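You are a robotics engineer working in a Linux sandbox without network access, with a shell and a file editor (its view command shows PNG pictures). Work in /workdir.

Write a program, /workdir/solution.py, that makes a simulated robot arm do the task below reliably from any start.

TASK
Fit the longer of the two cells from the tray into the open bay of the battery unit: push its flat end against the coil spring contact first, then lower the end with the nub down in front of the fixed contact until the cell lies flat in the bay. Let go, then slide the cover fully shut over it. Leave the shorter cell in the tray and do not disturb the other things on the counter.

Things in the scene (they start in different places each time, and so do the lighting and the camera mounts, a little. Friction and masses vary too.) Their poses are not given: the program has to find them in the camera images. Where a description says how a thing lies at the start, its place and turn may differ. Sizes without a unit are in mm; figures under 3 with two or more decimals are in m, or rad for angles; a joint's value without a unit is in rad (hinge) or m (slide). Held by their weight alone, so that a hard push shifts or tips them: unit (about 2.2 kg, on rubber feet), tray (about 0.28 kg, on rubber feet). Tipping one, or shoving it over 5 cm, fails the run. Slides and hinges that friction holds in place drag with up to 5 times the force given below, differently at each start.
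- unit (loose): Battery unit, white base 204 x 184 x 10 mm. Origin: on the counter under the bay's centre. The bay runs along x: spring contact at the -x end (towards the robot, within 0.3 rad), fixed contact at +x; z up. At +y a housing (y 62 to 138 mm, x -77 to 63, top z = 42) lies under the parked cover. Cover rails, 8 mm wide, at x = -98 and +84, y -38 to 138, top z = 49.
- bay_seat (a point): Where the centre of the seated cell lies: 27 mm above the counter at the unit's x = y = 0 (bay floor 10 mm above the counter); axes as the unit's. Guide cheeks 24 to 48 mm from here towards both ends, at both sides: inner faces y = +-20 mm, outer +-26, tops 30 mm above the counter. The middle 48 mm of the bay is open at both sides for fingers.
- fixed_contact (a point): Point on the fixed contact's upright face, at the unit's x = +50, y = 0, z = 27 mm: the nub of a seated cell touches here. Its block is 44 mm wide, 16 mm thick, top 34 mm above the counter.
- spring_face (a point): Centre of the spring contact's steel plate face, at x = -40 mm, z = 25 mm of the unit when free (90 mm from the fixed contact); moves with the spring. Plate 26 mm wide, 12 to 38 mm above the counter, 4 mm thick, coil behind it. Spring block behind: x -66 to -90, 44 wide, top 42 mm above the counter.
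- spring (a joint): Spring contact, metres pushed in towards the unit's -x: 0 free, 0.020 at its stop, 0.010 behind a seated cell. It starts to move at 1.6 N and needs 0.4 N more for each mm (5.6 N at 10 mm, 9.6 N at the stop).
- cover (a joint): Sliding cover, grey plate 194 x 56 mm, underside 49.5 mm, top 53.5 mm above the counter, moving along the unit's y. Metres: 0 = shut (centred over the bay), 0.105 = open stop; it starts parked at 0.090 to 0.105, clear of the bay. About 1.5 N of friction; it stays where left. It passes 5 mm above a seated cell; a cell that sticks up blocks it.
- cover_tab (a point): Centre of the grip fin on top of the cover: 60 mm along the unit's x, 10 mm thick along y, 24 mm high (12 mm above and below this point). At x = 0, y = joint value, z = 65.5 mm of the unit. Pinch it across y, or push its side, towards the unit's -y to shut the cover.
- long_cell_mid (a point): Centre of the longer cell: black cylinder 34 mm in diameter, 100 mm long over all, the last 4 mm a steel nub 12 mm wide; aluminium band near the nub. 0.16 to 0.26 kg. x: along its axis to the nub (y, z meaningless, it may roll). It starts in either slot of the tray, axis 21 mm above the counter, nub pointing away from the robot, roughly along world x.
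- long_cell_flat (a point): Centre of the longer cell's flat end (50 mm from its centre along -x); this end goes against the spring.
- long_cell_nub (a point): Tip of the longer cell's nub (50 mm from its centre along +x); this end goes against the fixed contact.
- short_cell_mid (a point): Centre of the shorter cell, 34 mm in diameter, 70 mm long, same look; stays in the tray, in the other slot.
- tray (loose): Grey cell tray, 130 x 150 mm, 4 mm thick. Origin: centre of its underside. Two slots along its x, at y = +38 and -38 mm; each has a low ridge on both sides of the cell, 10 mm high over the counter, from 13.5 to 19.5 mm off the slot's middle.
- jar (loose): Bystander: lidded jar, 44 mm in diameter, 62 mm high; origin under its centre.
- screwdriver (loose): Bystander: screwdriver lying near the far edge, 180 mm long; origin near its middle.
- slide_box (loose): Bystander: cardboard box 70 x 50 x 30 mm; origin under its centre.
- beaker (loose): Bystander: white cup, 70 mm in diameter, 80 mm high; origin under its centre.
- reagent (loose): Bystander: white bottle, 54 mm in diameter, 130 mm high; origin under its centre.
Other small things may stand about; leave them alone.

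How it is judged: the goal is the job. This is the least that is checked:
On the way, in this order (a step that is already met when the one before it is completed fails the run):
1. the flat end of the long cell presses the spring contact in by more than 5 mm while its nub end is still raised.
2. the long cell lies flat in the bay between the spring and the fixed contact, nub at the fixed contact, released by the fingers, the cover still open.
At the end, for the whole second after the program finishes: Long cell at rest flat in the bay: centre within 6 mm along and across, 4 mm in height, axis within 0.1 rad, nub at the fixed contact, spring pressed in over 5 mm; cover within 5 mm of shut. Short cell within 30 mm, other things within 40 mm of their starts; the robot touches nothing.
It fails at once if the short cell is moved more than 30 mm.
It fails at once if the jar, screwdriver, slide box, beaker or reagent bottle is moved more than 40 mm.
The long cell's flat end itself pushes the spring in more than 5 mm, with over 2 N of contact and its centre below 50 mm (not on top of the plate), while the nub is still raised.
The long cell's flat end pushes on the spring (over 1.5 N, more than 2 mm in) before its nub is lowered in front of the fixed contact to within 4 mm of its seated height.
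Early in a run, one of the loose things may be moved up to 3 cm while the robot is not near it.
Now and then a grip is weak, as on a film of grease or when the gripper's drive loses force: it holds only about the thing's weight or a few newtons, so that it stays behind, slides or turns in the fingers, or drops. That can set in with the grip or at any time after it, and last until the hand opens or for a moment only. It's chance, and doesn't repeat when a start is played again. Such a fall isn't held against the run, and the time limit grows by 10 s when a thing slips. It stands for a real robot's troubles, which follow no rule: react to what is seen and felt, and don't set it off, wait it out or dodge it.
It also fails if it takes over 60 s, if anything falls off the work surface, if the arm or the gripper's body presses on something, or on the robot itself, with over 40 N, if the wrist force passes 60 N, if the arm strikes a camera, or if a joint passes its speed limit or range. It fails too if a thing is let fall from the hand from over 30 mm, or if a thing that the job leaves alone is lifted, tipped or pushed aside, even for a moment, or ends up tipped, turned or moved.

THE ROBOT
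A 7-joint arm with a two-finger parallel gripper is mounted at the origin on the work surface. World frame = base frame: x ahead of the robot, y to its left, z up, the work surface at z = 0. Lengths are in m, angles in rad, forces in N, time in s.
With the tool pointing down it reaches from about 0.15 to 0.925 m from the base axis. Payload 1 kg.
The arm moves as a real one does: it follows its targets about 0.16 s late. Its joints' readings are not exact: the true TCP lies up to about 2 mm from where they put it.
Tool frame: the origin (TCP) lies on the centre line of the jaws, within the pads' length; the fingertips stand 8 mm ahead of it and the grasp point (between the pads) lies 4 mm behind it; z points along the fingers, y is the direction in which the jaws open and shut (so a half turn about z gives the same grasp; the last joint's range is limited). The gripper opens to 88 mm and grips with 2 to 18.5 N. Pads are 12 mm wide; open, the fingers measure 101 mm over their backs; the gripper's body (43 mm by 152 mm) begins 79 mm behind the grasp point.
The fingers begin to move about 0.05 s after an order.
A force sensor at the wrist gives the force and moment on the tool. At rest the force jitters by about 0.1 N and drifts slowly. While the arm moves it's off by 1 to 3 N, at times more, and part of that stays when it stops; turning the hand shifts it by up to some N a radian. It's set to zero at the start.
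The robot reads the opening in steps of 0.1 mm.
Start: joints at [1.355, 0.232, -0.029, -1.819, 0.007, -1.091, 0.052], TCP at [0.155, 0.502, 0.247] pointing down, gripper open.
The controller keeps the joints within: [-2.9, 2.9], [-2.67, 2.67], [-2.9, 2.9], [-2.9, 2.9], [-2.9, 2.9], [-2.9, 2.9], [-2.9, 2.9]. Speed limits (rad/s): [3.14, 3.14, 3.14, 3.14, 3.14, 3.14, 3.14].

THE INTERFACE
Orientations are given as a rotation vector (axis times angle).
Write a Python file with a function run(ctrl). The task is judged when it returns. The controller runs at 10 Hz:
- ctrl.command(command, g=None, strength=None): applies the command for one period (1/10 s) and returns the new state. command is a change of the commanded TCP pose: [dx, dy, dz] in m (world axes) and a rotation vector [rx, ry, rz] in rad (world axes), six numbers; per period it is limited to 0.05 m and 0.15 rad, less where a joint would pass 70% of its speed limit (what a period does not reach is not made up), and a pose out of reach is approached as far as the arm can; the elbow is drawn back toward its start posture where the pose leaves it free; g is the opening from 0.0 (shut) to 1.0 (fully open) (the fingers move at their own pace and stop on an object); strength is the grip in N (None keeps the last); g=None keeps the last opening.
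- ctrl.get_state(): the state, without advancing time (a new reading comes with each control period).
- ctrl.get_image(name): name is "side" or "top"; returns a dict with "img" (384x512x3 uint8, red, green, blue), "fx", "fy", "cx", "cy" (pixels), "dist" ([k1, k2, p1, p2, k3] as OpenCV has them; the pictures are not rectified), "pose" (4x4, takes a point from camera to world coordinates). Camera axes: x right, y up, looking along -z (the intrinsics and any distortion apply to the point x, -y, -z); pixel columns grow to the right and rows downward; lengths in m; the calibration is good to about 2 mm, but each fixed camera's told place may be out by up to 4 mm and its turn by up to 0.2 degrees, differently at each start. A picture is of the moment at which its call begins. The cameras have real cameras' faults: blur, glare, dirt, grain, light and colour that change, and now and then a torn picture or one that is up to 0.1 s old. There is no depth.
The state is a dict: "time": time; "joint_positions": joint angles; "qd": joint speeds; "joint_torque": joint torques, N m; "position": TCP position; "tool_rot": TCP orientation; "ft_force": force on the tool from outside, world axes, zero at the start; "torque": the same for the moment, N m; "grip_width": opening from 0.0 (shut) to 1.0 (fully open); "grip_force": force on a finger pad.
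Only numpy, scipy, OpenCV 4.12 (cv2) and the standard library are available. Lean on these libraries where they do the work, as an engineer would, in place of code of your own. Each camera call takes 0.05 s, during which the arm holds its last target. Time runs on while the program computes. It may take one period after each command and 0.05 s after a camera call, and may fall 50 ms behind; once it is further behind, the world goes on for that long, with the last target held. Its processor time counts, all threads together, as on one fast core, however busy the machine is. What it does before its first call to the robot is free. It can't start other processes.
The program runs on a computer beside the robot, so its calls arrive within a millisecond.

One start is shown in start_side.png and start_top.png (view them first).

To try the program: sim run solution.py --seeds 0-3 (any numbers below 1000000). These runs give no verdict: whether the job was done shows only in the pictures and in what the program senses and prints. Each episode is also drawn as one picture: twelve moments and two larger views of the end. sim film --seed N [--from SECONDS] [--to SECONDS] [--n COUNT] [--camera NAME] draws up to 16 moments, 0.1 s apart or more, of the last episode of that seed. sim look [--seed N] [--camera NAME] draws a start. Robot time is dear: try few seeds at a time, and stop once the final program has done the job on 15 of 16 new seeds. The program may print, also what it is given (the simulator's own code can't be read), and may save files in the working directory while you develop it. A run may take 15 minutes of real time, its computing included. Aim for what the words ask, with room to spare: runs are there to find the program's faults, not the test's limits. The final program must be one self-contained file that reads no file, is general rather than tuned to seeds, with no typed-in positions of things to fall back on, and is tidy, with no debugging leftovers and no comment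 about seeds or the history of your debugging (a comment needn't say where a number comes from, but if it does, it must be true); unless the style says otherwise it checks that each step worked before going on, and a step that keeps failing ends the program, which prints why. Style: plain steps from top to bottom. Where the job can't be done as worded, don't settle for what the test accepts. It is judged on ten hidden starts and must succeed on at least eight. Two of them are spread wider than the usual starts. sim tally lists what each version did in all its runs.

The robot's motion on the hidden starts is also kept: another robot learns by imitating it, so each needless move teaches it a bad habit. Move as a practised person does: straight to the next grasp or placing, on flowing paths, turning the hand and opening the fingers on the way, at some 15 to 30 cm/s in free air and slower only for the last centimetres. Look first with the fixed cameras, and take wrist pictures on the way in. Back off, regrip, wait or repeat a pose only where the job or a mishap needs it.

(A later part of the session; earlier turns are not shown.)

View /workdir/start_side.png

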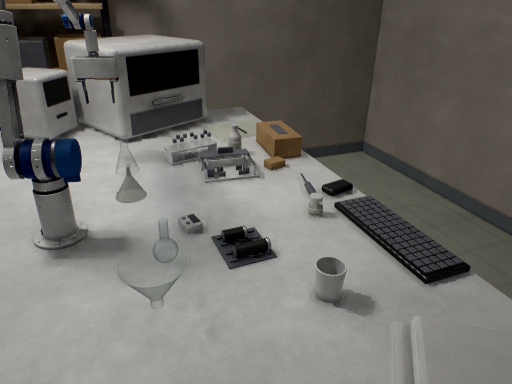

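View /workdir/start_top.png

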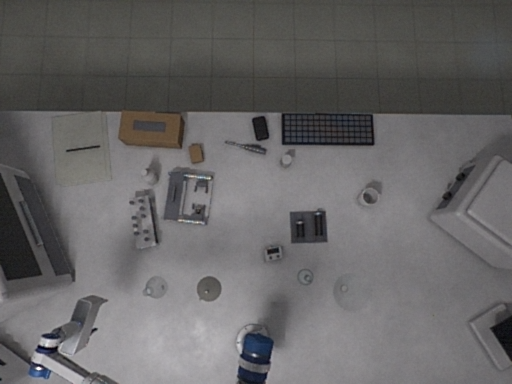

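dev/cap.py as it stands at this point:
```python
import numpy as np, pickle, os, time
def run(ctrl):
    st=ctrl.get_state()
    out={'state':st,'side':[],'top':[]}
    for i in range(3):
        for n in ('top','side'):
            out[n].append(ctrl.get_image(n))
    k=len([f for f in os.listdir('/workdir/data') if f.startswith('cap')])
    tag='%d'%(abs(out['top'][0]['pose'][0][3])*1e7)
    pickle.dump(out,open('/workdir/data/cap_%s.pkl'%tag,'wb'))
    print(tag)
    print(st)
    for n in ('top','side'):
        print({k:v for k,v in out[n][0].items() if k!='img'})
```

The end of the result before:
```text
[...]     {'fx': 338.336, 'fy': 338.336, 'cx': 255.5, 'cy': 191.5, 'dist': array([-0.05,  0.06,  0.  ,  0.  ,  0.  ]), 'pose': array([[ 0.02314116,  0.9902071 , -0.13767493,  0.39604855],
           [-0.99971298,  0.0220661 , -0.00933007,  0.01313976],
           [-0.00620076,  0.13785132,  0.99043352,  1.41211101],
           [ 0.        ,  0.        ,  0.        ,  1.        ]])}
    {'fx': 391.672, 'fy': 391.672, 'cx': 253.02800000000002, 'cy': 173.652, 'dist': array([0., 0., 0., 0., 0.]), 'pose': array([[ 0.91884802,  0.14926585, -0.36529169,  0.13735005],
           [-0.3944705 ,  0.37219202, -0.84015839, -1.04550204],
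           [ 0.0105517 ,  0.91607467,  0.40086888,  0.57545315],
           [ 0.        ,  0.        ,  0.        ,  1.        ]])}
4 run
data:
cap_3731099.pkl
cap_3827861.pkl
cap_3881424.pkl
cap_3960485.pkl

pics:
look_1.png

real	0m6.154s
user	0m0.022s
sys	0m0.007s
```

```bash
cd /workdir; cd data; mv cap_3881424.pkl s0.pkl; mv cap_3731099.pkl s1.pkl; mv cap_3827861.pkl s2.pkl; mv cap_3960485.pkl s3.pkl; cd ..
sed -i '/print(st)/,$d; s/range(3)/range(2)/' dev/cap.py
sim run dev/cap.py --seeds 4-23 > /tmp/o.txt; python3 - <<'E'
import re,os
t=open('/tmp/o.txt').read()
for s,tag in re.findall(r'seed (\d+):.*?printed:\s+(\d+)',t,re.S): os.rename(f'data/cap_{tag}.pkl',f'data/s{s}.pkl')
import pickle,cv2,numpy as np
D=[pickle.load(open(f'data/s{s}.pkl','rb')) for s in range(24)]
a=[cv2.resize(d['top'][0]['img'][110:310,110:400],None,fx=1.6,fy=1.6,interpolation=cv2.INTER_CUBIC) for d in D]
cv2.imwrite('/tmp/a.png',np.vstack([np.hstack(a[i:i+4]) for i in range(0,24,4)]))
a=[cv2.resize(d['side'][0]['img'][110:310,110:400],None,fx=1.6,fy=1.6,interpolation=cv2.INTER_CUBIC) for d in D]
cv2.imwrite('/tmp/b.png',np.vstack([np.hstack(a[i:i+4]) for i in range(0,24,4)]))
E
ls pics
```

View /tmp/a.png

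View /tmp/b.png

```text
look_1.png
```

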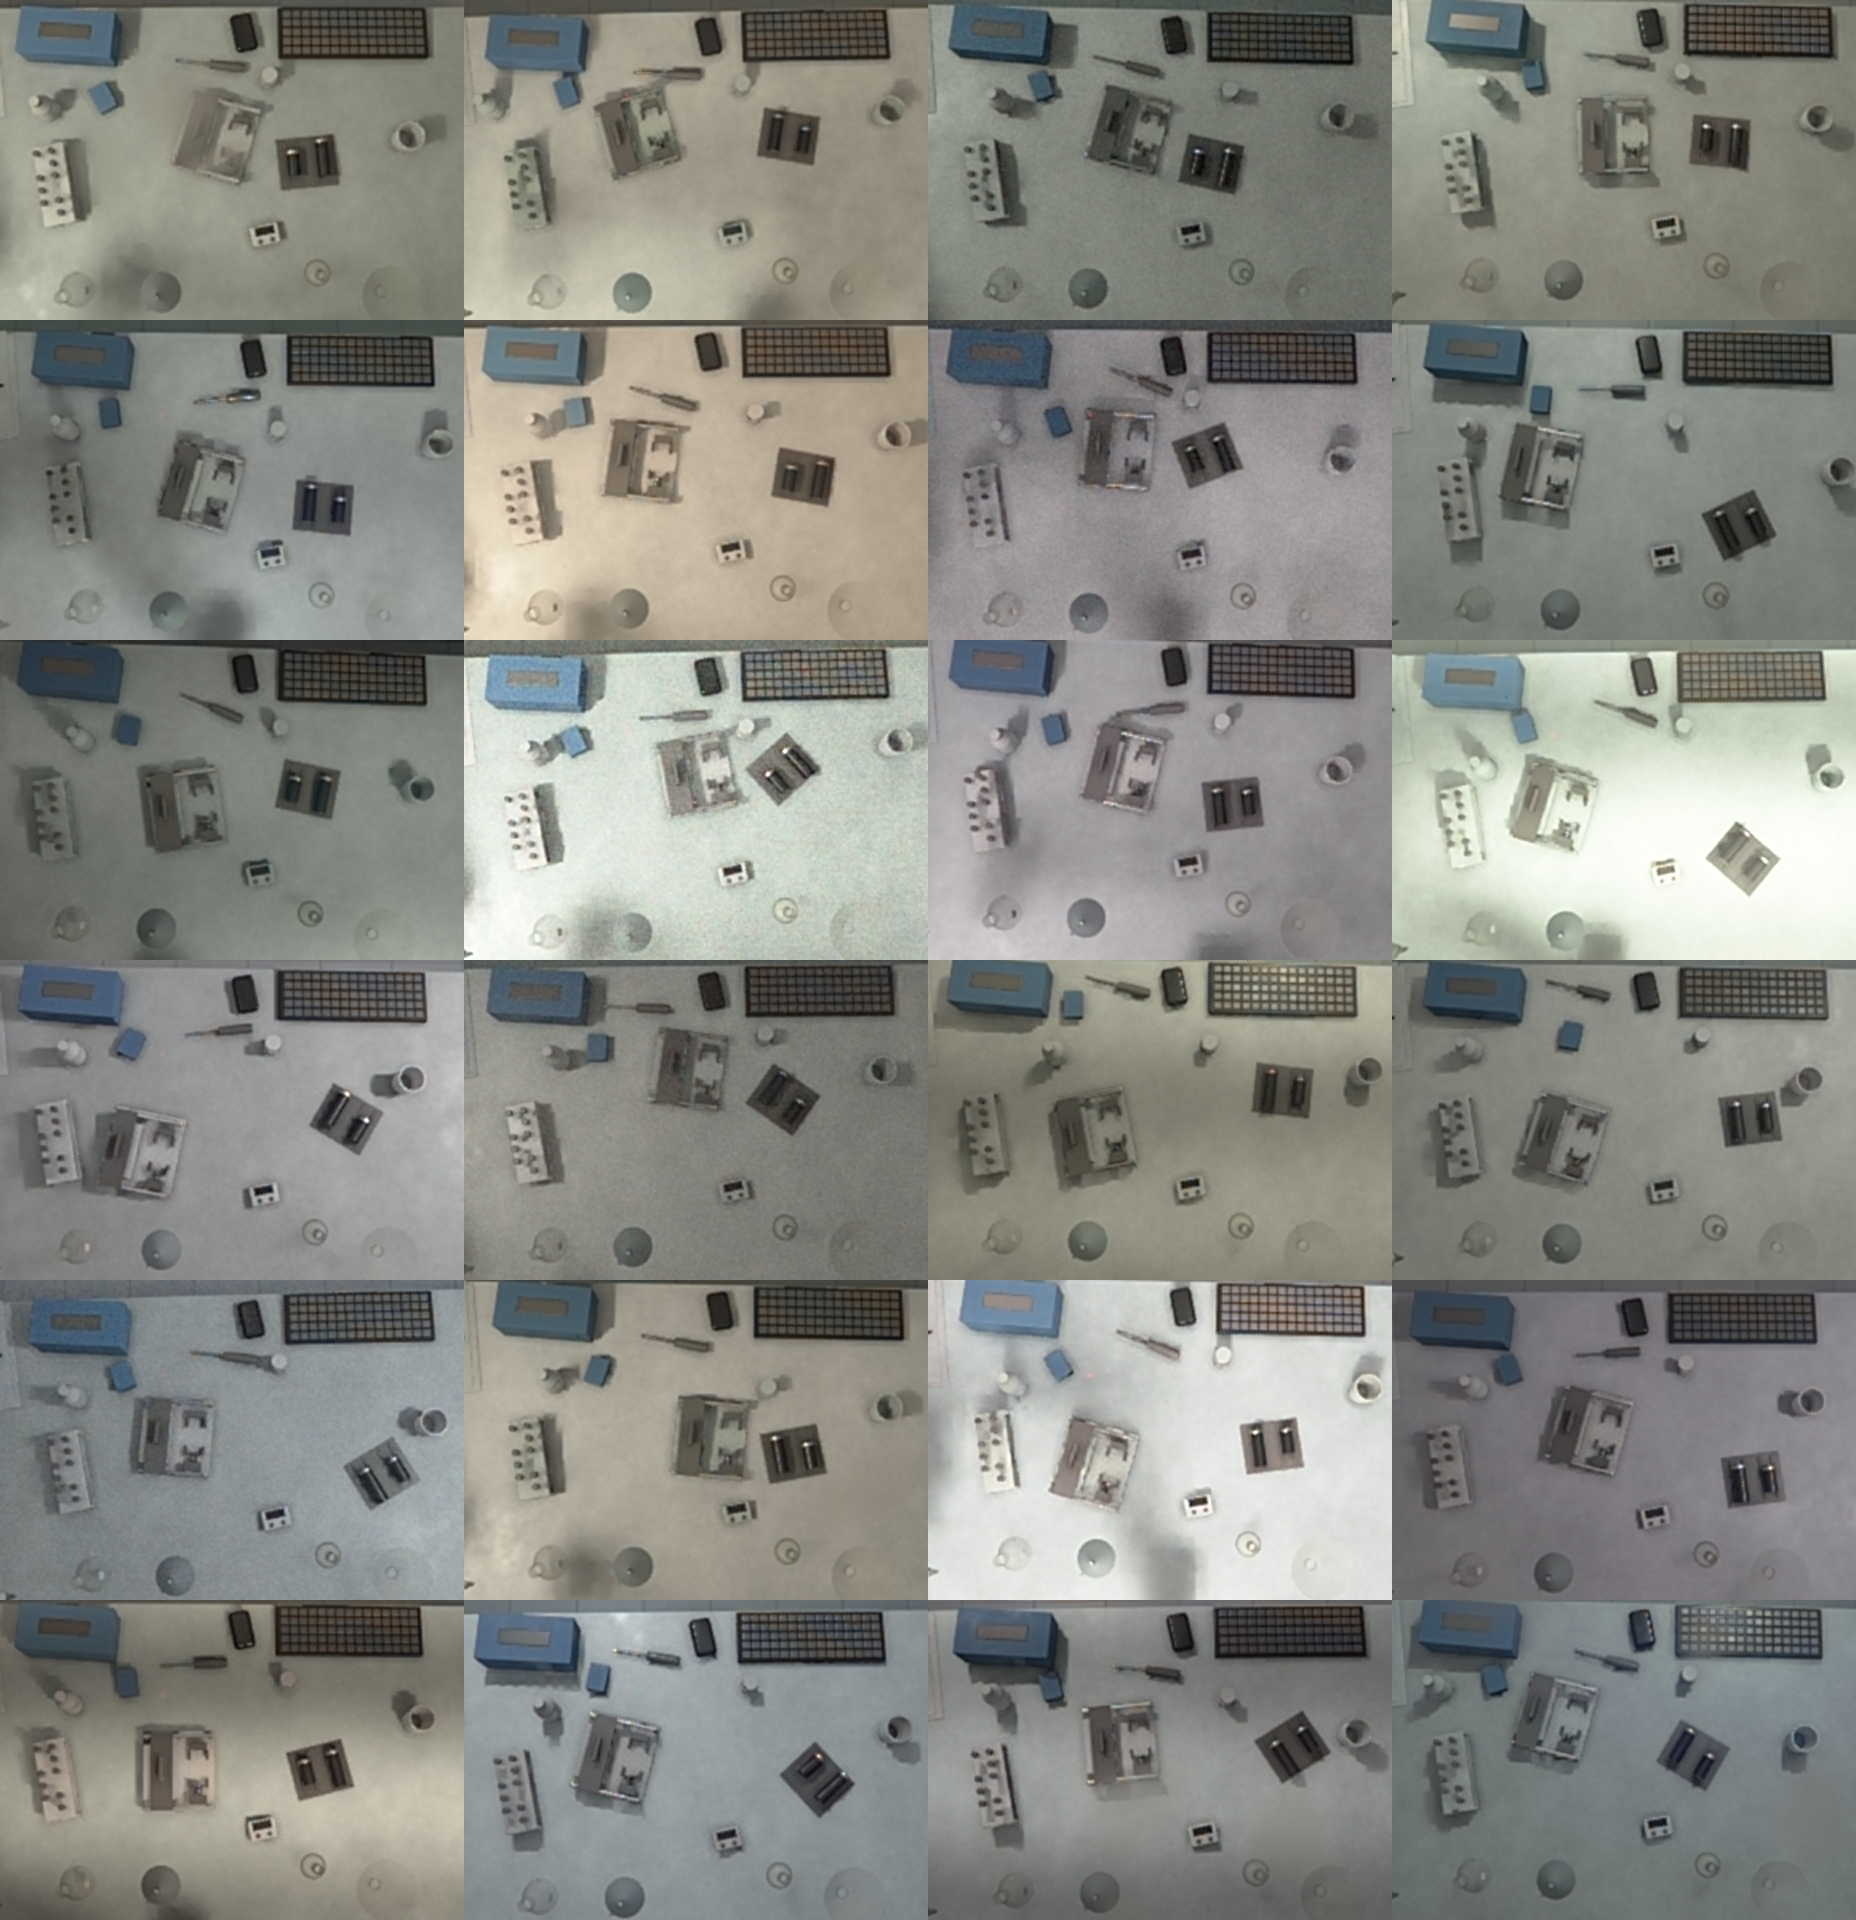

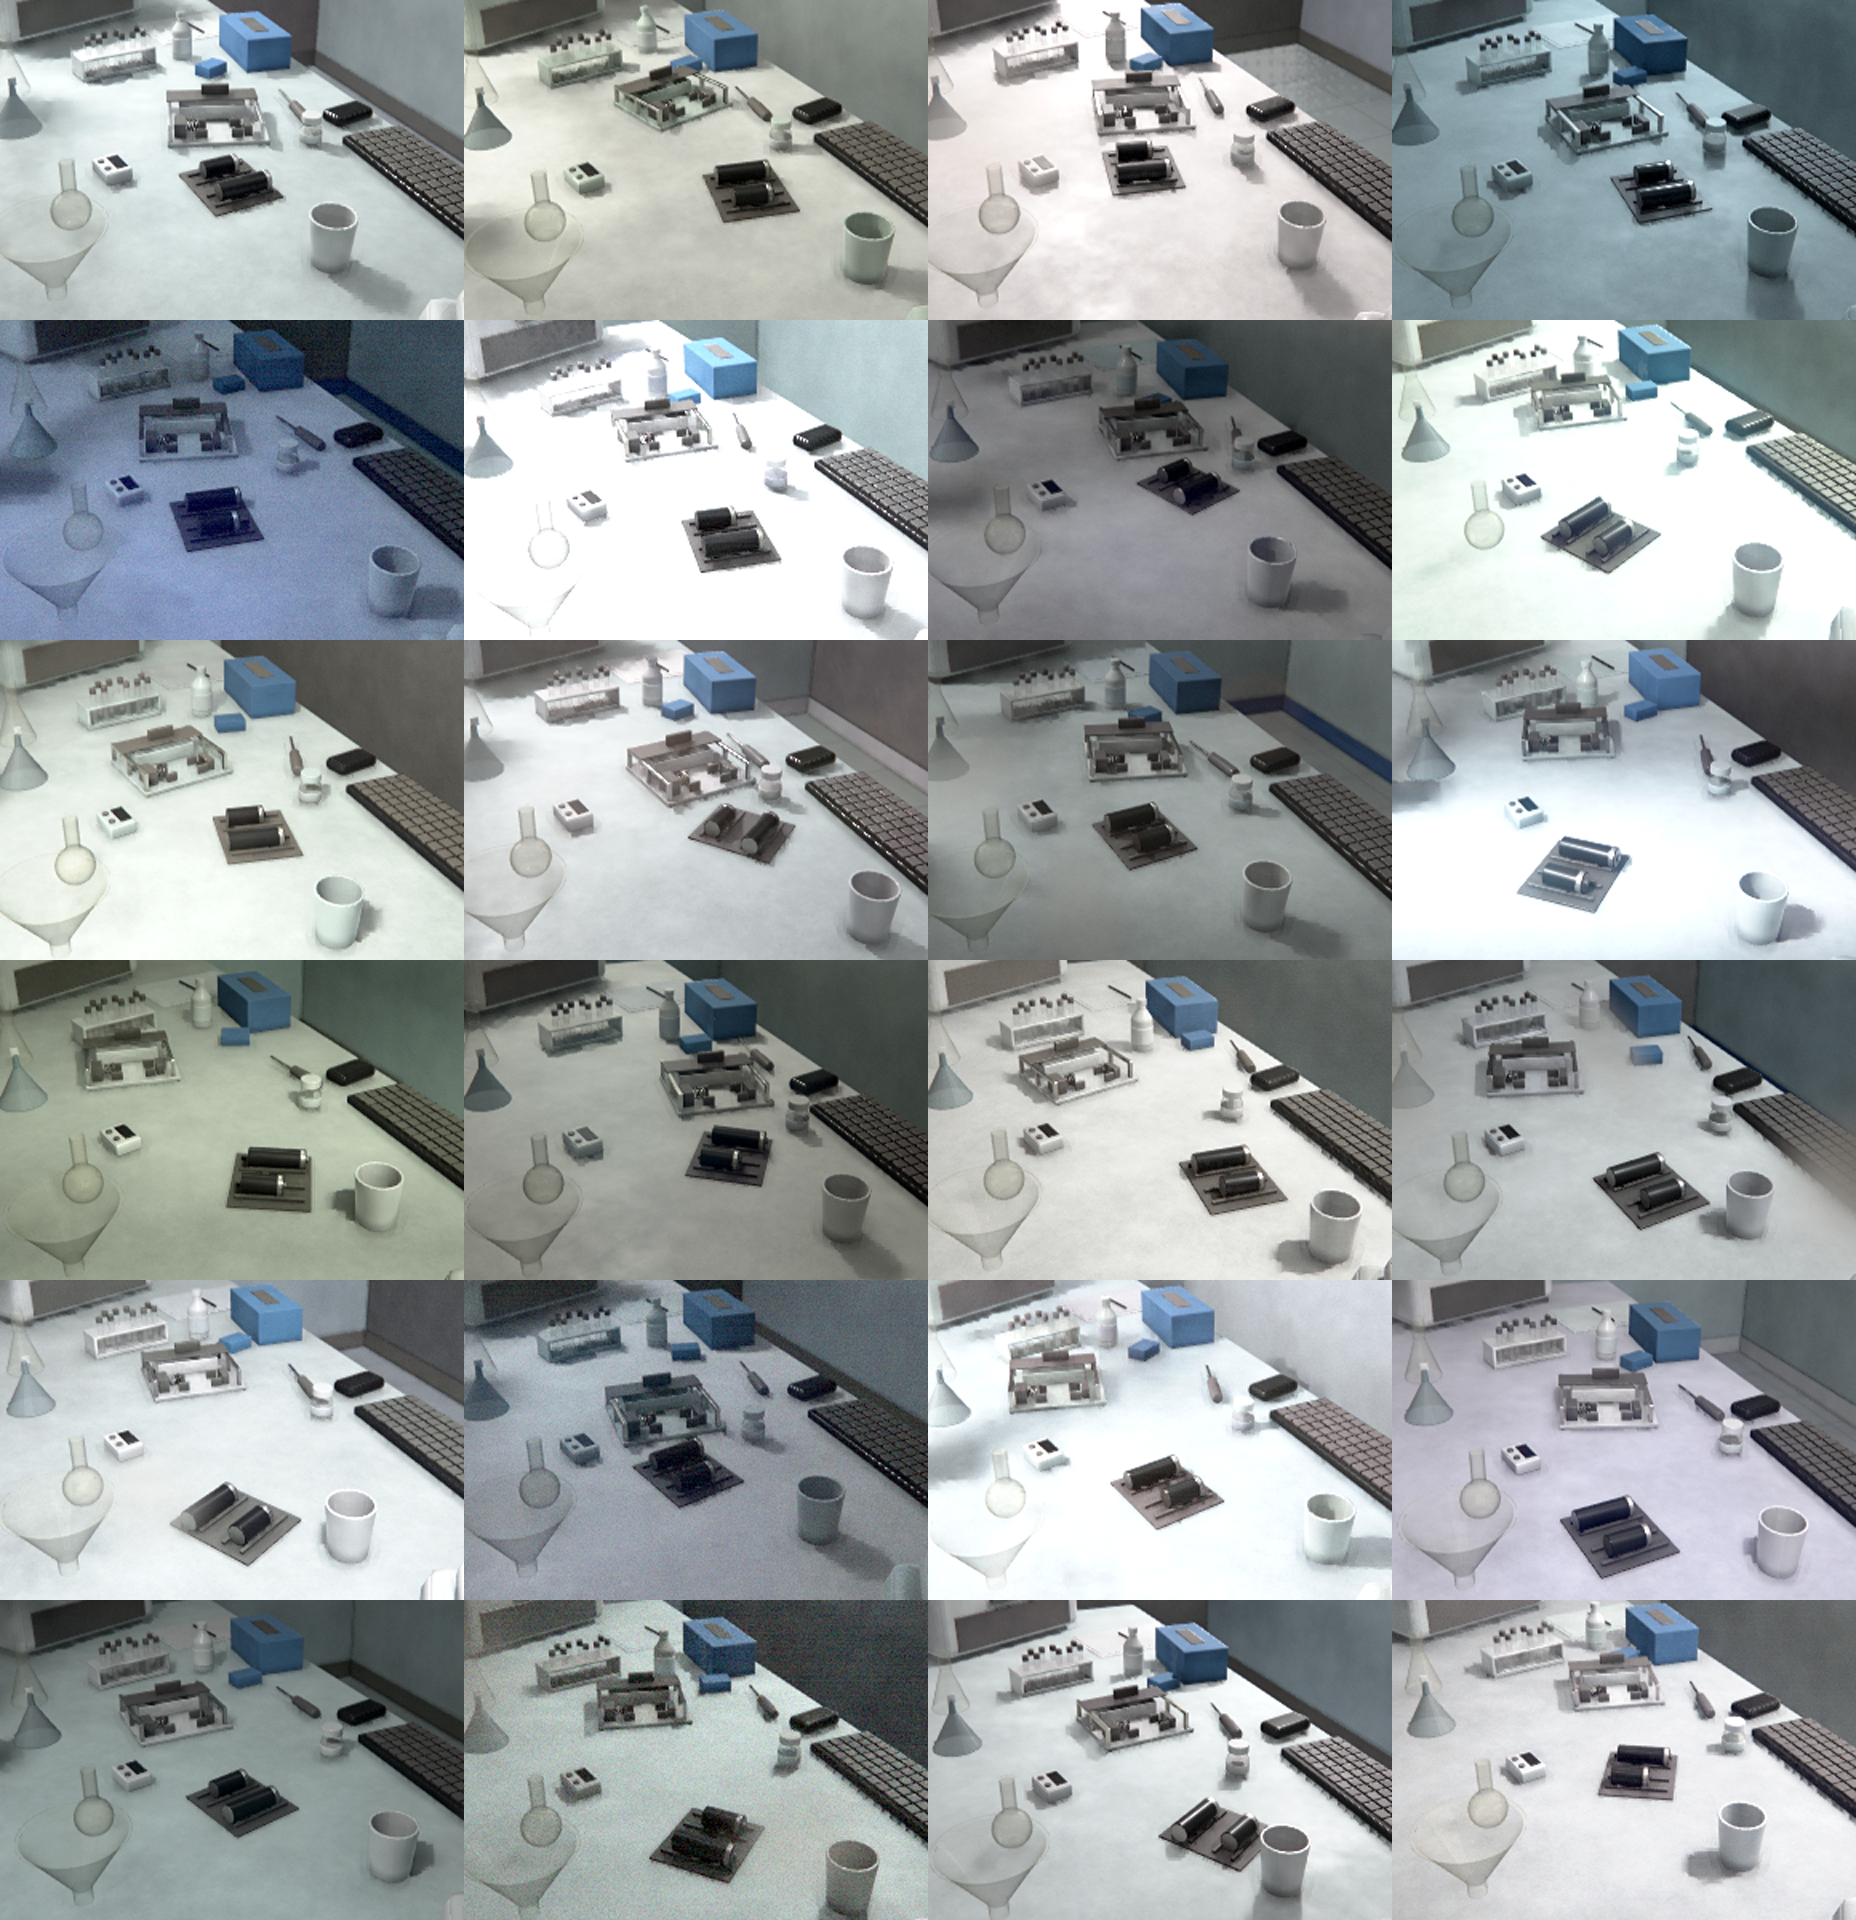

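```bash
cd /workdir; cat > dev/vis.py <<'E'
import numpy as np, cv2
from scipy.spatial.transform import Rotation as Rot
cv2.setNumThreads(1)
MM=1e-3
FINE=5
BLUR=0.8

def frame(x,y,z,yaw,pitch=0.0):
    c,s,cp,sp=np.cos(yaw),np.sin(yaw),np.cos(pitch),np.sin(pitch)
    return np.array([[c*cp,-s,-c*sp,x],[s*cp,c,-s*sp,y],[sp,0,cp,z],[0,0,0,1.0]])
def apply(T,p): return np.asarray(p)@T[:3,:3].T+T[:3,3]

PAINT=dict(counter=1.0,base=1.0,housing=0.9,block=0.35,steel=0.7,rail=0.8,cover=0.45,fin=0.3,tray=0.35,ridge=0.25,cell=0.15,band=0.8,flat=0.4)
SH=4
FIRST={n:SH*i for i,n in enumerate(PAINT)}
USUAL=np.outer(list(PAINT.values()),[1,.75,.75,.9]).ravel()

def box(paint,layer,x0,x1,y0,y1,z0,z1):
    v=np.array([[x,y,z] for x in (x0,x1) for y in (y0,y1) for z in (z0,z1)])*MM
    quads=[(1,5,7,3),(0,1,3,2),(4,6,7,5),(0,4,5,1),(2,3,7,6)]
    return [(v[list(q)],v.mean(0),FIRST[paint]+s,layer) for q,s in zip(quads,(0,1,1,2,2))]
def rod(paint,cap,layer,x0,x1,r,z=0,n=16):
    a=np.arange(n+1)*2*np.pi/n
    ring=lambda x:np.c_[np.full(n+1,x),r*np.cos(a),z+r*np.sin(a)]*MM
    A,B=ring(x0),ring(x1); mid=np.array([(x0+x1)/2,0,z])*MM
    f=[]
    for i in range(n):
        up=np.sin((a[i]+a[i+1])/2)
        f.append((np.array([A[i],A[i+1],B[i+1],B[i]]),mid,FIRST[paint]+(0 if up>.9 else 3 if up>.7 else 1 if up>.3 else 2),layer))
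    for i in range(n//2-1):
        q=[i,i+1,n-2-i,n-1-i]
        f+= [(B[q],mid,FIRST[cap]+1,layer),(A[q[::-1]],mid,FIRST[cap]+1,layer)]
    return f
class Mesh:
    def __init__(s,quads,mids,shades,layers): s.quads,s.mids,s.shades,s.layers=map(np.asarray,(quads,mids,shades,layers))
    def at(s,T): return Mesh(apply(T,s.quads),apply(T,s.mids),s.shades,s.layers)
    def __add__(s,o): return Mesh(*(np.concatenate(p) for p in zip(vars(s).values(),vars(o).values())))
def mesh(*solids): return Mesh(*zip(*sum(solids,[])))
UNIT=mesh(box('base',0,-109,95,-42,142,0,10),box('housing',1,-77,63,62,138,10,42),
  *[box('block',2,x,x+24,y,y+6,10,30) for x in (-48,24) for y in (20,)],
  *[box('block',5,x,x+24,y,y+6,10,30) for x in (-48,24) for y in (-26,)],
  box('block',3,50,66,-22,22,10,34),box('block',4,-90,-66,-22,22,10,42),
  box('steel',4,-44,-40,-13,13,12,38),box('steel',4,-66,-44,-8,8,17,33),
  *[box('rail',6,x-4,x+4,-38,138,44,49) for x in (-98,84)],
  *[box('rail',5,x-4,x+4,-38,-30,10,44) for x in (-98,84)])
COVER=mesh(box('cover',7,-104,90,-28,28,49.5,53.5),box('fin',8,-30,30,-5,5,53.5,77.5))
TRAY=mesh(box('tray',0,-65,65,-75,75,0,4),*[box('ridge',1,-55,55,y+d-3,y+d+3,4,10) for y in (-38,38) for d in (-16.5,16.5)])
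def cell(L): 
    h=L/2
    return mesh(rod('cell','flat',3.5,-h,h-12,17),rod('band','flat',3.4,h-12,h-4,17),rod('steel','steel',3.3,h-4,h,6,n=8))
LONG,SHORT=cell(100),cell(70)
def unit_model(p):
    return (UNIT+COVER.at(frame(0,p[3],0,0))).at(frame(p[0],p[1],0,p[2]))
def tray_model(p,side):
    return (TRAY+LONG.at(frame(p[3],side*.038,.021,0))+SHORT.at(frame(p[4],-side*.038,.021,0))).at(frame(p[0],p[1],0,p[2]))

class View:
    def __init__(s,shot):
        s.grey=cv2.cvtColor(shot['img'],cv2.COLOR_RGB2GRAY).astype(np.float32)
        P=np.array(shot['pose']); s.eye=P[:3,3]; s.R=P[:3,:3]*[1,-1,-1]
        s.f=np.array([shot['fx'],shot['fy']]); s.c=np.array([shot['cx'],shot['cy']]); s.dist=shot['dist']
        s.K=np.array([[s.f[0],0,s.c[0]],[0,s.f[1],s.c[1]],[0,0,1]])
    def project(s,p):
        q=(np.asarray(p)-s.eye)@s.R
        u=q[...,:2]/q[...,2:]; r2=(u*u).sum(-1,keepdims=True)
        return u*(1+r2*(s.dist[0]+r2*s.dist[1]))*s.f+s.c
    def window(s,m,pad):
        uv=s.project(m.quads).reshape(-1,2)
        lo=np.maximum(np.floor(uv.min(0))-pad,0).astype(int); hi=np.minimum(np.ceil(uv.max(0))+pad+1,s.grey.shape[::-1]).astype(int)
        return lo,hi
    def crop(s,w): return s.grey[w[0][1]:w[1][1],w[0][0]:w[1][0]]
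    def labels(s,m,w,fine=FINE):
        q=m.quads
        n=np.cross(q[:,2]-q[:,0],q[:,3]-q[:,1])
        order=np.lexsort((-np.linalg.norm(m.mids-s.eye,axis=1),m.layers))
        order=order[(((s.eye-q[:,0])*n).sum(1)>0)[order]]
        uv=np.round(((s.project(q[order])-w[0]+.5)*fine-.5)*16).astype(np.int32)
        out=np.zeros((w[1]-w[0])[::-1]*fine,np.uint8)
        for p,c in zip(uv,m.shades[order].tolist()): cv2.fillConvexPoly(out,p,c,8,4)
        return out
def shade(lab,levels,fine=FINE):
    lut=np.zeros(256,np.float32); lut[:len(levels)]=levels
    return cv2.GaussianBlur(cv2.resize(cv2.LUT(lab,lut),None,fx=1/fine,fy=1/fine,interpolation=cv2.INTER_AREA),(0,0),BLUR)
def coverage(lab):
    h,w=np.array(lab.shape)//FINE; K=len(USUAL)
    idx=(np.arange(h*FINE)//FINE*w*K)[:,None]+(np.arange(w*FINE)//FINE*K)[None]+lab
    c=np.bincount(idx.ravel(),minlength=h*w*K).reshape(h,w,K).astype(np.float32)/FINE**2
    used=np.flatnonzero(c.any((0,1)))
    return cv2.GaussianBlur(np.ascontiguousarray(c[...,used]),(0,0),BLUR).reshape(h*w,-1),used

def fit(views,model,p0,steps,slack,rounds=6,dbg=None):
    p0=np.array(p0,float); p=p0.copy(); steps=np.array(steps); 
    wts=[None]*len(views); wins=[v.window(model(p),4) for v in views]
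    for it in range(rounds):
        H=np.diag(1/np.square(slack)); g=H@(p0-p); m=model(p); scores=[]
        if it%2==0: nudged=[(model(p+d),model(p-d)) for d in np.diag(steps)]; Js={}
        for i,v in enumerate(views):
            w=wins[i]; y=v.crop(w).ravel(); lab=v.labels(m,w); A,used=coverage(lab)
            near=cv2.dilate((A[:,0]<.8).astype(np.uint8).reshape(v.crop(w).shape),np.ones((3,3),np.uint8)).ravel()>0
            W=near*(1.0 if wts[i] is None else wts[i])
            plain=A@USUAL[used]
            k=np.polyfit(plain[near],y[near],1); prior=np.polyval(k,USUAL)
            for _ in range(2):
                AW=A.T*W.astype(np.float32)
                lev=np.linalg.solve(AW@A+.3*np.eye(len(used)),AW@y+.3*prior[used])
                r=y-A@lev; sig=max(1.48*np.median(np.abs(r[near])),0.03*abs(k[0]),1)
                wts[i]=1/(1+(r/(2.5*sig))**2); W=near*wts[i]
            levels=prior.copy(); levels[used]=lev
            if it%2==0: Js[i]=np.array([(shade(v.labels(a,w),levels)-shade(v.labels(b,w),levels)).ravel()/(2*s) for (a,b),s in zip(nudged,steps)])
            J=Js[i]
            H+=(J*W)@J.T/sig**2/4; g+=(J*W)@r/sig**2/4
            scores.append((np.corrcoef(plain[near],y[near])[0,1],1-r[near].var()/y[near].var()))
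            if dbg is not None and it==rounds-1: dbg.append((v.crop(w),(A@lev).reshape(v.crop(w).shape)))
        p+=np.linalg.solve(H,g)
    return p,np.array(scores)

def ground(v,uv,z):
    n=cv2.undistortPoints(np.array(uv,float).reshape(1,1,2),v.K,v.dist).ravel()
    d=v.R@[n[0],n[1],1]; return v.eye+d*(z-v.eye[2])/d[2]
def match(v,m,reach,mask=False):
    w=v.window(m,2); t=shade(v.labels(m,w,2),USUAL,2); big=v.window(m,2+reach)
    return cv2.matchTemplate(v.crop(big),t,cv2.TM_CCOEFF_NORMED),big[0]-w[0]
def search(top,side,model,yaws,z,keep=3):
    mid=ground(top,top.c,z); c=[]
    for yaw in yaws:
        sc,off=match(top,model(mid[0],mid[1],yaw),130)
        for _ in range(keep):
            _,s,_,loc=cv2.minMaxLoc(sc); cv2.circle(sc,loc,10,-1,-1)
            q=ground(top,top.c+off+loc,z); c.append((s,q[0],q[1],yaw))
    c.sort(reverse=True); out=[]
    for s,x,y,yaw in c[:14]:
        try: s2=match(side,model(x,y,yaw),3)[0].max()
        except Exception: s2=0
        out.append((s+s2,s,s2,x,y,yaw))
    out.sort(reverse=True)
    return out
E
cat > dev/t1.py <<'E'
import os; os.environ['OPENBLAS_NUM_THREADS']='1'
import pickle,time,sys
from vis import *
np.set_printoptions(precision=3,suppress=True,linewidth=200)
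rows=[];res={}
for s in range(24):
    d=pickle.load(open(f'/workdir/data/s{s}.pkl','rb')); T,S=View(d['top'][0]),View(d['side'][0])
    t=time.time()
    u=search(T,S,lambda x,y,a:unit_model([x,y,a,.098]),np.arange(-.48,.5,.12),.03)
    tr=search(T,S,lambda x,y,a:tray_model([x,y,a,0,0],1),np.arange(-1.05,1.1,.15),.01,2)
    t1=time.time()-t
    def second(u): return max([a[0] for a in u if np.hypot(a[3]-u[0][3],a[4]-u[0][4])>.03 or abs(a[5]-u[0][5])>.5]+[0])
    dbg=[];t=time.time()
    U=[fit([v],unit_model,[*u[0][3:],.098],[.002,.002,.02,.002],[.05,.05,.3,.01],8,dbg) for v in (T,S)]
    t2=time.time()-t
    R={k:[fit([v],lambda p:tray_model(p,k),[*tr[0][3:],0,0],[.002,.002,.02,.002,.002],[.05,.05,.3,.02,.02],8) for v in (T,S)] for k in (1,-1)}
    k=max(R,key=lambda k:sum(r[1][0,1] for r in R[k]))
    R2=[fit([v],lambda p:tray_model(p,k),r[0],[.002,.002,.02,.002,.002],[.05,.05,.3,.02,.02],4,dbg) for v,r in zip((T,S),R[k])]
    print(s,'%.2f %.2f'%(t1,t2),np.array(u[0][:3]),'%.2f'%second(u),U[0][0],(U[1][0]-U[0][0])*1000,U[0][1],U[1][1])
    print('    ',np.array(tr[0][:3]),'%.2f'%second(tr),k,R2[0][0],(R2[1][0]-R2[0][0])*1000,np.array([r[1][0,1] for kk in (k,-k) for r in R[kk]]))
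    res[s]=(U,R2,k)
    rows.append(np.hstack([cv2.resize(np.clip(i*200/np.percentile(a,90),0,255),(230,200),interpolation=cv2.INTER_CUBIC) for a,b in dbg for i in (a,b)]))
pickle.dump(res,open('/workdir/data/res.pkl','wb'))
cv2.imwrite('/tmp/a.png',np.vstack([rows[i] for i in (0,1,2,5,9,11,13,22)]))
E
cd dev; python3 t1.py
```

View /tmp/a.png

```text
0 0.06 0.07 [1.456 0.688 0.767] 0.77 [ 0.591 -0.024 -0.29   0.102] [-11.865  10.65    1.574  -5.857] [[0.566 0.458]] [[0.746 0.703]]
     [1.828 0.908 0.92 ] 1.57 -1 [ 0.531 -0.193  0.097  0.006 -0.001] [-5.222 -2.845 -5.292  0.978  1.355] [0.834 0.912 0.708 0.741]
1 0.06 0.05 [1.486 0.786 0.7  ] 0.97 [0.628 0.12  0.269 0.097] [ -2.663 -12.458   7.622  -1.491] [[0.714 0.644]] [[0.692 0.718]]
     [1.923 0.962 0.961] 1.58 1 [ 0.593 -0.228 -0.197 -0.002 -0.008] [  1.203 -14.152   1.987   2.902   1.583] [0.947 0.902 0.881 0.81 ]
2 0.07 0.05 [1.459 0.767 0.692] 0.87 [ 0.605  0.028 -0.243  0.096] [-1.28   9.289  1.882  4.804] [[0.681 0.631]] [[0.607 0.747]]
     [1.78  0.905 0.875] 1.54 -1 [ 0.53  -0.136 -0.202 -0.005 -0.008] [-2.156  6.744  4.179  2.023  3.155] [0.758 0.854 0.7   0.711]
3 0.06 0.06 [1.324 0.66  0.663] 0.81 [ 0.579 -0.002  0.085  0.1  ] [  2.308   3.754 -31.226  -1.143] [[0.599 0.517]] [[0.54  0.631]]
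     [1.723 0.889 0.834] 1.51 -1 [ 0.569 -0.224 -0.074 -0.004  0.004] [ -6.617   1.253 -11.745   6.437   5.384] [0.784 0.854 0.676 0.694]
4 0.07 0.06 [1.556 0.792 0.763] 1.04 [ 0.519  0.051 -0.258  0.106] [-10.798   0.516  13.509  -5.198] [[0.803 0.728]] [[0.764 0.705]]
     [1.886 0.941 0.946] 1.56 1 [ 0.47  -0.216 -0.096  0.004 -0.006] [ 0.513 -2.083  4.417  3.439  1.443] [0.937 0.913 0.834 0.773]
5 0.06 0.05 [1.461 0.748 0.712] 0.88 [ 0.58   0.086 -0.11   0.097] [ -5.872  16.366 -15.73   -5.372] [[0.671 0.65 ]] [[0.716 0.688]]
     [1.859 0.949 0.91 ] 1.56 -1 [ 0.531 -0.275 -0.198 -0.004 -0.014] [ 1.546  2.177 -1.086  1.02   2.159] [0.937 0.915 0.882 0.76 ]
6 0.06 0.05 [1.522 0.822 0.7  ] 0.81 [ 0.623  0.062 -0.069  0.094] [ -2.023   4.635 -10.026  -1.985] [[0.828 0.738]] [[0.795 0.745]]
     [1.822 0.939 0.883] 1.55 -1 [ 0.608 -0.122  0.377 -0.012 -0.   ] [ 1.341  4.747  0.058 -1.358  3.117] [0.875 0.915 0.867 0.818]
7 0.06 0.05 [1.417 0.699 0.718] 0.99 [ 0.551  0.188 -0.154  0.103] [ 1.531  4.121 -7.467 -1.395] [[0.722 0.644]] [[0.793 0.707]]
     [1.894 0.954 0.94 ] 1.64 1 [ 0.425 -0.27   0.461  0.007 -0.006] [-1.937  3.339  3.279  0.348  0.373] [0.931 0.867 0.836 0.766]
8 0.06 0.05 [1.488 0.72  0.768] 0.82 [0.528 0.076 0.187 0.1  ] [ -9.917 -12.171  28.66  -10.935] [[0.679 0.625]] [[0.692 0.615]]
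     [1.878 0.949 0.928] 1.58 -1 [ 0.568 -0.202 -0.195 -0.009 -0.013] [-2.604 -7.301  6.201  4.285  3.667] [0.86  0.879 0.849 0.779]
9 0.06 0.05 [1.379 0.747 0.632] 0.96 [ 0.625 -0.05   0.177  0.1  ] [-2.209 -7.389 65.832 15.89 ] [[0.666 0.598]] [[0.429 0.426]]
     [1.784 0.923 0.861] 1.50 -1 [ 0.621 -0.223  0.699 -0.013 -0.014] [ -8.536  -0.947 -13.687   3.31    4.842] [0.825 0.817 0.738 0.755]
10 0.06 0.05 [1.497 0.756 0.741] 0.83 [ 0.592  0.041 -0.212  0.103] [-5.928 11.478  9.221 -0.985] [[0.726 0.66 ]] [[0.703 0.584]]
     [1.919 0.95  0.969] 1.55 1 [ 0.506 -0.193  0.127 -0.004 -0.   ] [-0.03   5.408 -2.989  2.217  0.477] [0.908 0.912 0.805 0.802]
11 0.06 0.05 [1.419 0.764 0.655] 0.94 [ 0.511  0.157 -0.322  0.1  ] [-3.699  8.853 10.631 -4.547] [[0.704 0.689]] [[0.705 0.689]]
     [1.857 0.954 0.902] 1.54 1 [ 0.379 -0.279 -0.734  0.009  0.001] [ 4.692  1.465 -7.026  1.24   6.417] [0.913 0.798 0.844 0.706]
12 0.06 0.05 [1.302 0.65  0.653] 0.93 [ 0.439  0.192 -0.169  0.105] [-1.372 -4.021 32.051 -4.967] [[0.693 0.667]] [[0.638 0.767]]
     [1.76  0.859 0.901] 1.45 1 [ 0.539 -0.293 -0.544  0.005 -0.011] [-4.82   0.38  12.611  3.2   -0.871] [0.852 0.863 0.722 0.674]
13 0.06 0.05 [1.455 0.771 0.684] 0.99 [ 0.658 -0.03  -0.142  0.098] [-5.664 11.84   0.835 -7.672] [[0.708 0.648]] [[0.663 0.682]]
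     [1.886 0.966 0.92 ] 1.60 1 [ 0.581 -0.215 -0.634  0.007 -0.013] [-3.901  0.156 -7.073  1.555 10.041] [0.946 0.836 0.88  0.768]
14 0.06 0.05 [1.436 0.747 0.689] 0.89 [0.489 0.126 0.232 0.104] [  1.321 -12.316   0.586  -7.64 ] [[0.739 0.721]] [[0.663 0.629]]
     [1.891 0.943 0.948] 1.58 1 [ 0.596 -0.316 -0.096 -0.002  0.003] [-0.305 -6.227  1.776  1.022 -1.224] [0.923 0.912 0.844 0.805]
15 0.06 0.05 [1.582 0.805 0.776] 0.85 [ 0.458  0.133 -0.264  0.094] [  2.071  -9.29  -17.814  -0.978] [[0.779 0.683]] [[0.783 0.801]]
     [1.848 0.912 0.936] 1.47 1 [ 0.528 -0.302  0.129 -0.003  0.001] [-1.859 -5.334 -0.885  1.523 -0.252] [0.935 0.91  0.803 0.812]
16 0.06 0.05 [1.411 0.733 0.679] 0.87 [ 0.553  0.123 -0.09   0.097] [ 0.91  -0.717 -4.558 -8.964] [[0.74 0.72]] [[0.683 0.711]]
     [1.84  0.896 0.944] 1.56 1 [ 0.451 -0.36   0.5   -0.012 -0.008] [ 1.286  1.272 11.917  2.012 -3.231] [0.867 0.883 0.798 0.846]
17 0.06 0.05 [1.427 0.777 0.65 ] 0.87 [ 0.533 -0.066 -0.075  0.098] [-5.215  4.235  3.385 -1.069] [[0.711 0.687]] [[0.674 0.687]]
     [1.797 0.905 0.893] 1.48 1 [ 0.492 -0.221  0.202  0.003 -0.012] [ 3.051 -3.932  5.109  2.671  0.369] [0.821 0.888 0.772 0.761]
18 0.06 0.05 [1.488 0.785 0.703] 0.91 [ 0.448  0.139 -0.243  0.102] [-10.011  11.207   1.047   0.142] [[0.746 0.605]] [[0.717 0.655]]
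     [1.897 0.942 0.955] 1.54 1 [ 0.504 -0.266  0.147 -0.004  0.006] [ 0.638  3.041 -1.335  1.808  1.282] [0.91  0.917 0.845 0.799]
19 0.06 0.05 [1.534 0.794 0.741] 1.06 [ 0.559  0.048 -0.256  0.099] [-0.457 -3.882  7.796 -5.281] [[0.765 0.748]] [[0.744 0.729]]
     [1.825 0.859 0.966] 1.50 1 [ 0.443 -0.331  0.124 -0.006 -0.003] [-2.226 -2.803  1.821  0.909 -1.243] [0.833 0.936 0.709 0.751]
20 0.06 0.05 [1.495 0.707 0.789] 0.91 [0.499 0.081 0.003 0.092] [-4.229 -6.437 15.832 -5.244] [[0.756 0.66 ]] [[0.792 0.77 ]]
     [1.885 0.931 0.953] 1.59 -1 [ 0.498 -0.237  0.244 -0.009  0.001] [-1.848 -1.707  2.752  2.837  3.286] [0.916 0.929 0.873 0.818]
21 0.07 0.05 [1.451 0.738 0.713] 0.87 [ 0.543  0.153 -0.227  0.095] [ -0.565 -11.004 -32.541   2.922] [[0.677 0.614]] [[0.658 0.757]]
     [1.871 0.948 0.923] 1.57 -1 [ 0.491 -0.315 -0.855  0.011  0.01 ] [-5.446 -9.783  6.118 -1.26   0.423] [0.864 0.817 0.814 0.701]
22 0.07 0.05 [1.446 0.75  0.697] 0.90 [0.584 0.072 0.095 0.095] [-1.589  4.851  1.002 -2.57 ] [[0.692 0.686]] [[0.698 0.663]]
     [1.769 0.94  0.83 ] 1.56 1 [ 0.563 -0.317  0.548 -0.014 -0.003] [  0.782   0.122 -15.858  -0.507   0.37 ] [0.933 0.705 0.849 0.651]
23 0.07 0.05 [1.348 0.697 0.65 ] 0.89 [ 0.616  0.141 -0.231  0.102] [-7.687 -3.697 -0.365 -3.309] [[0.704 0.718]] [[0.756 0.687]]
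     [1.864 0.937 0.927] 1.56 1 [ 0.532 -0.174 -0.523  0.003 -0.012] [-5.863 -1.806  5.458  1.283  0.178] [0.911 0.931 0.787 0.748]
[ WARN:0@6.482] global loadsave.cpp:1063 imwrite_ Unsupported depth image for selected encoder is fallbacked to CV_8U.
```

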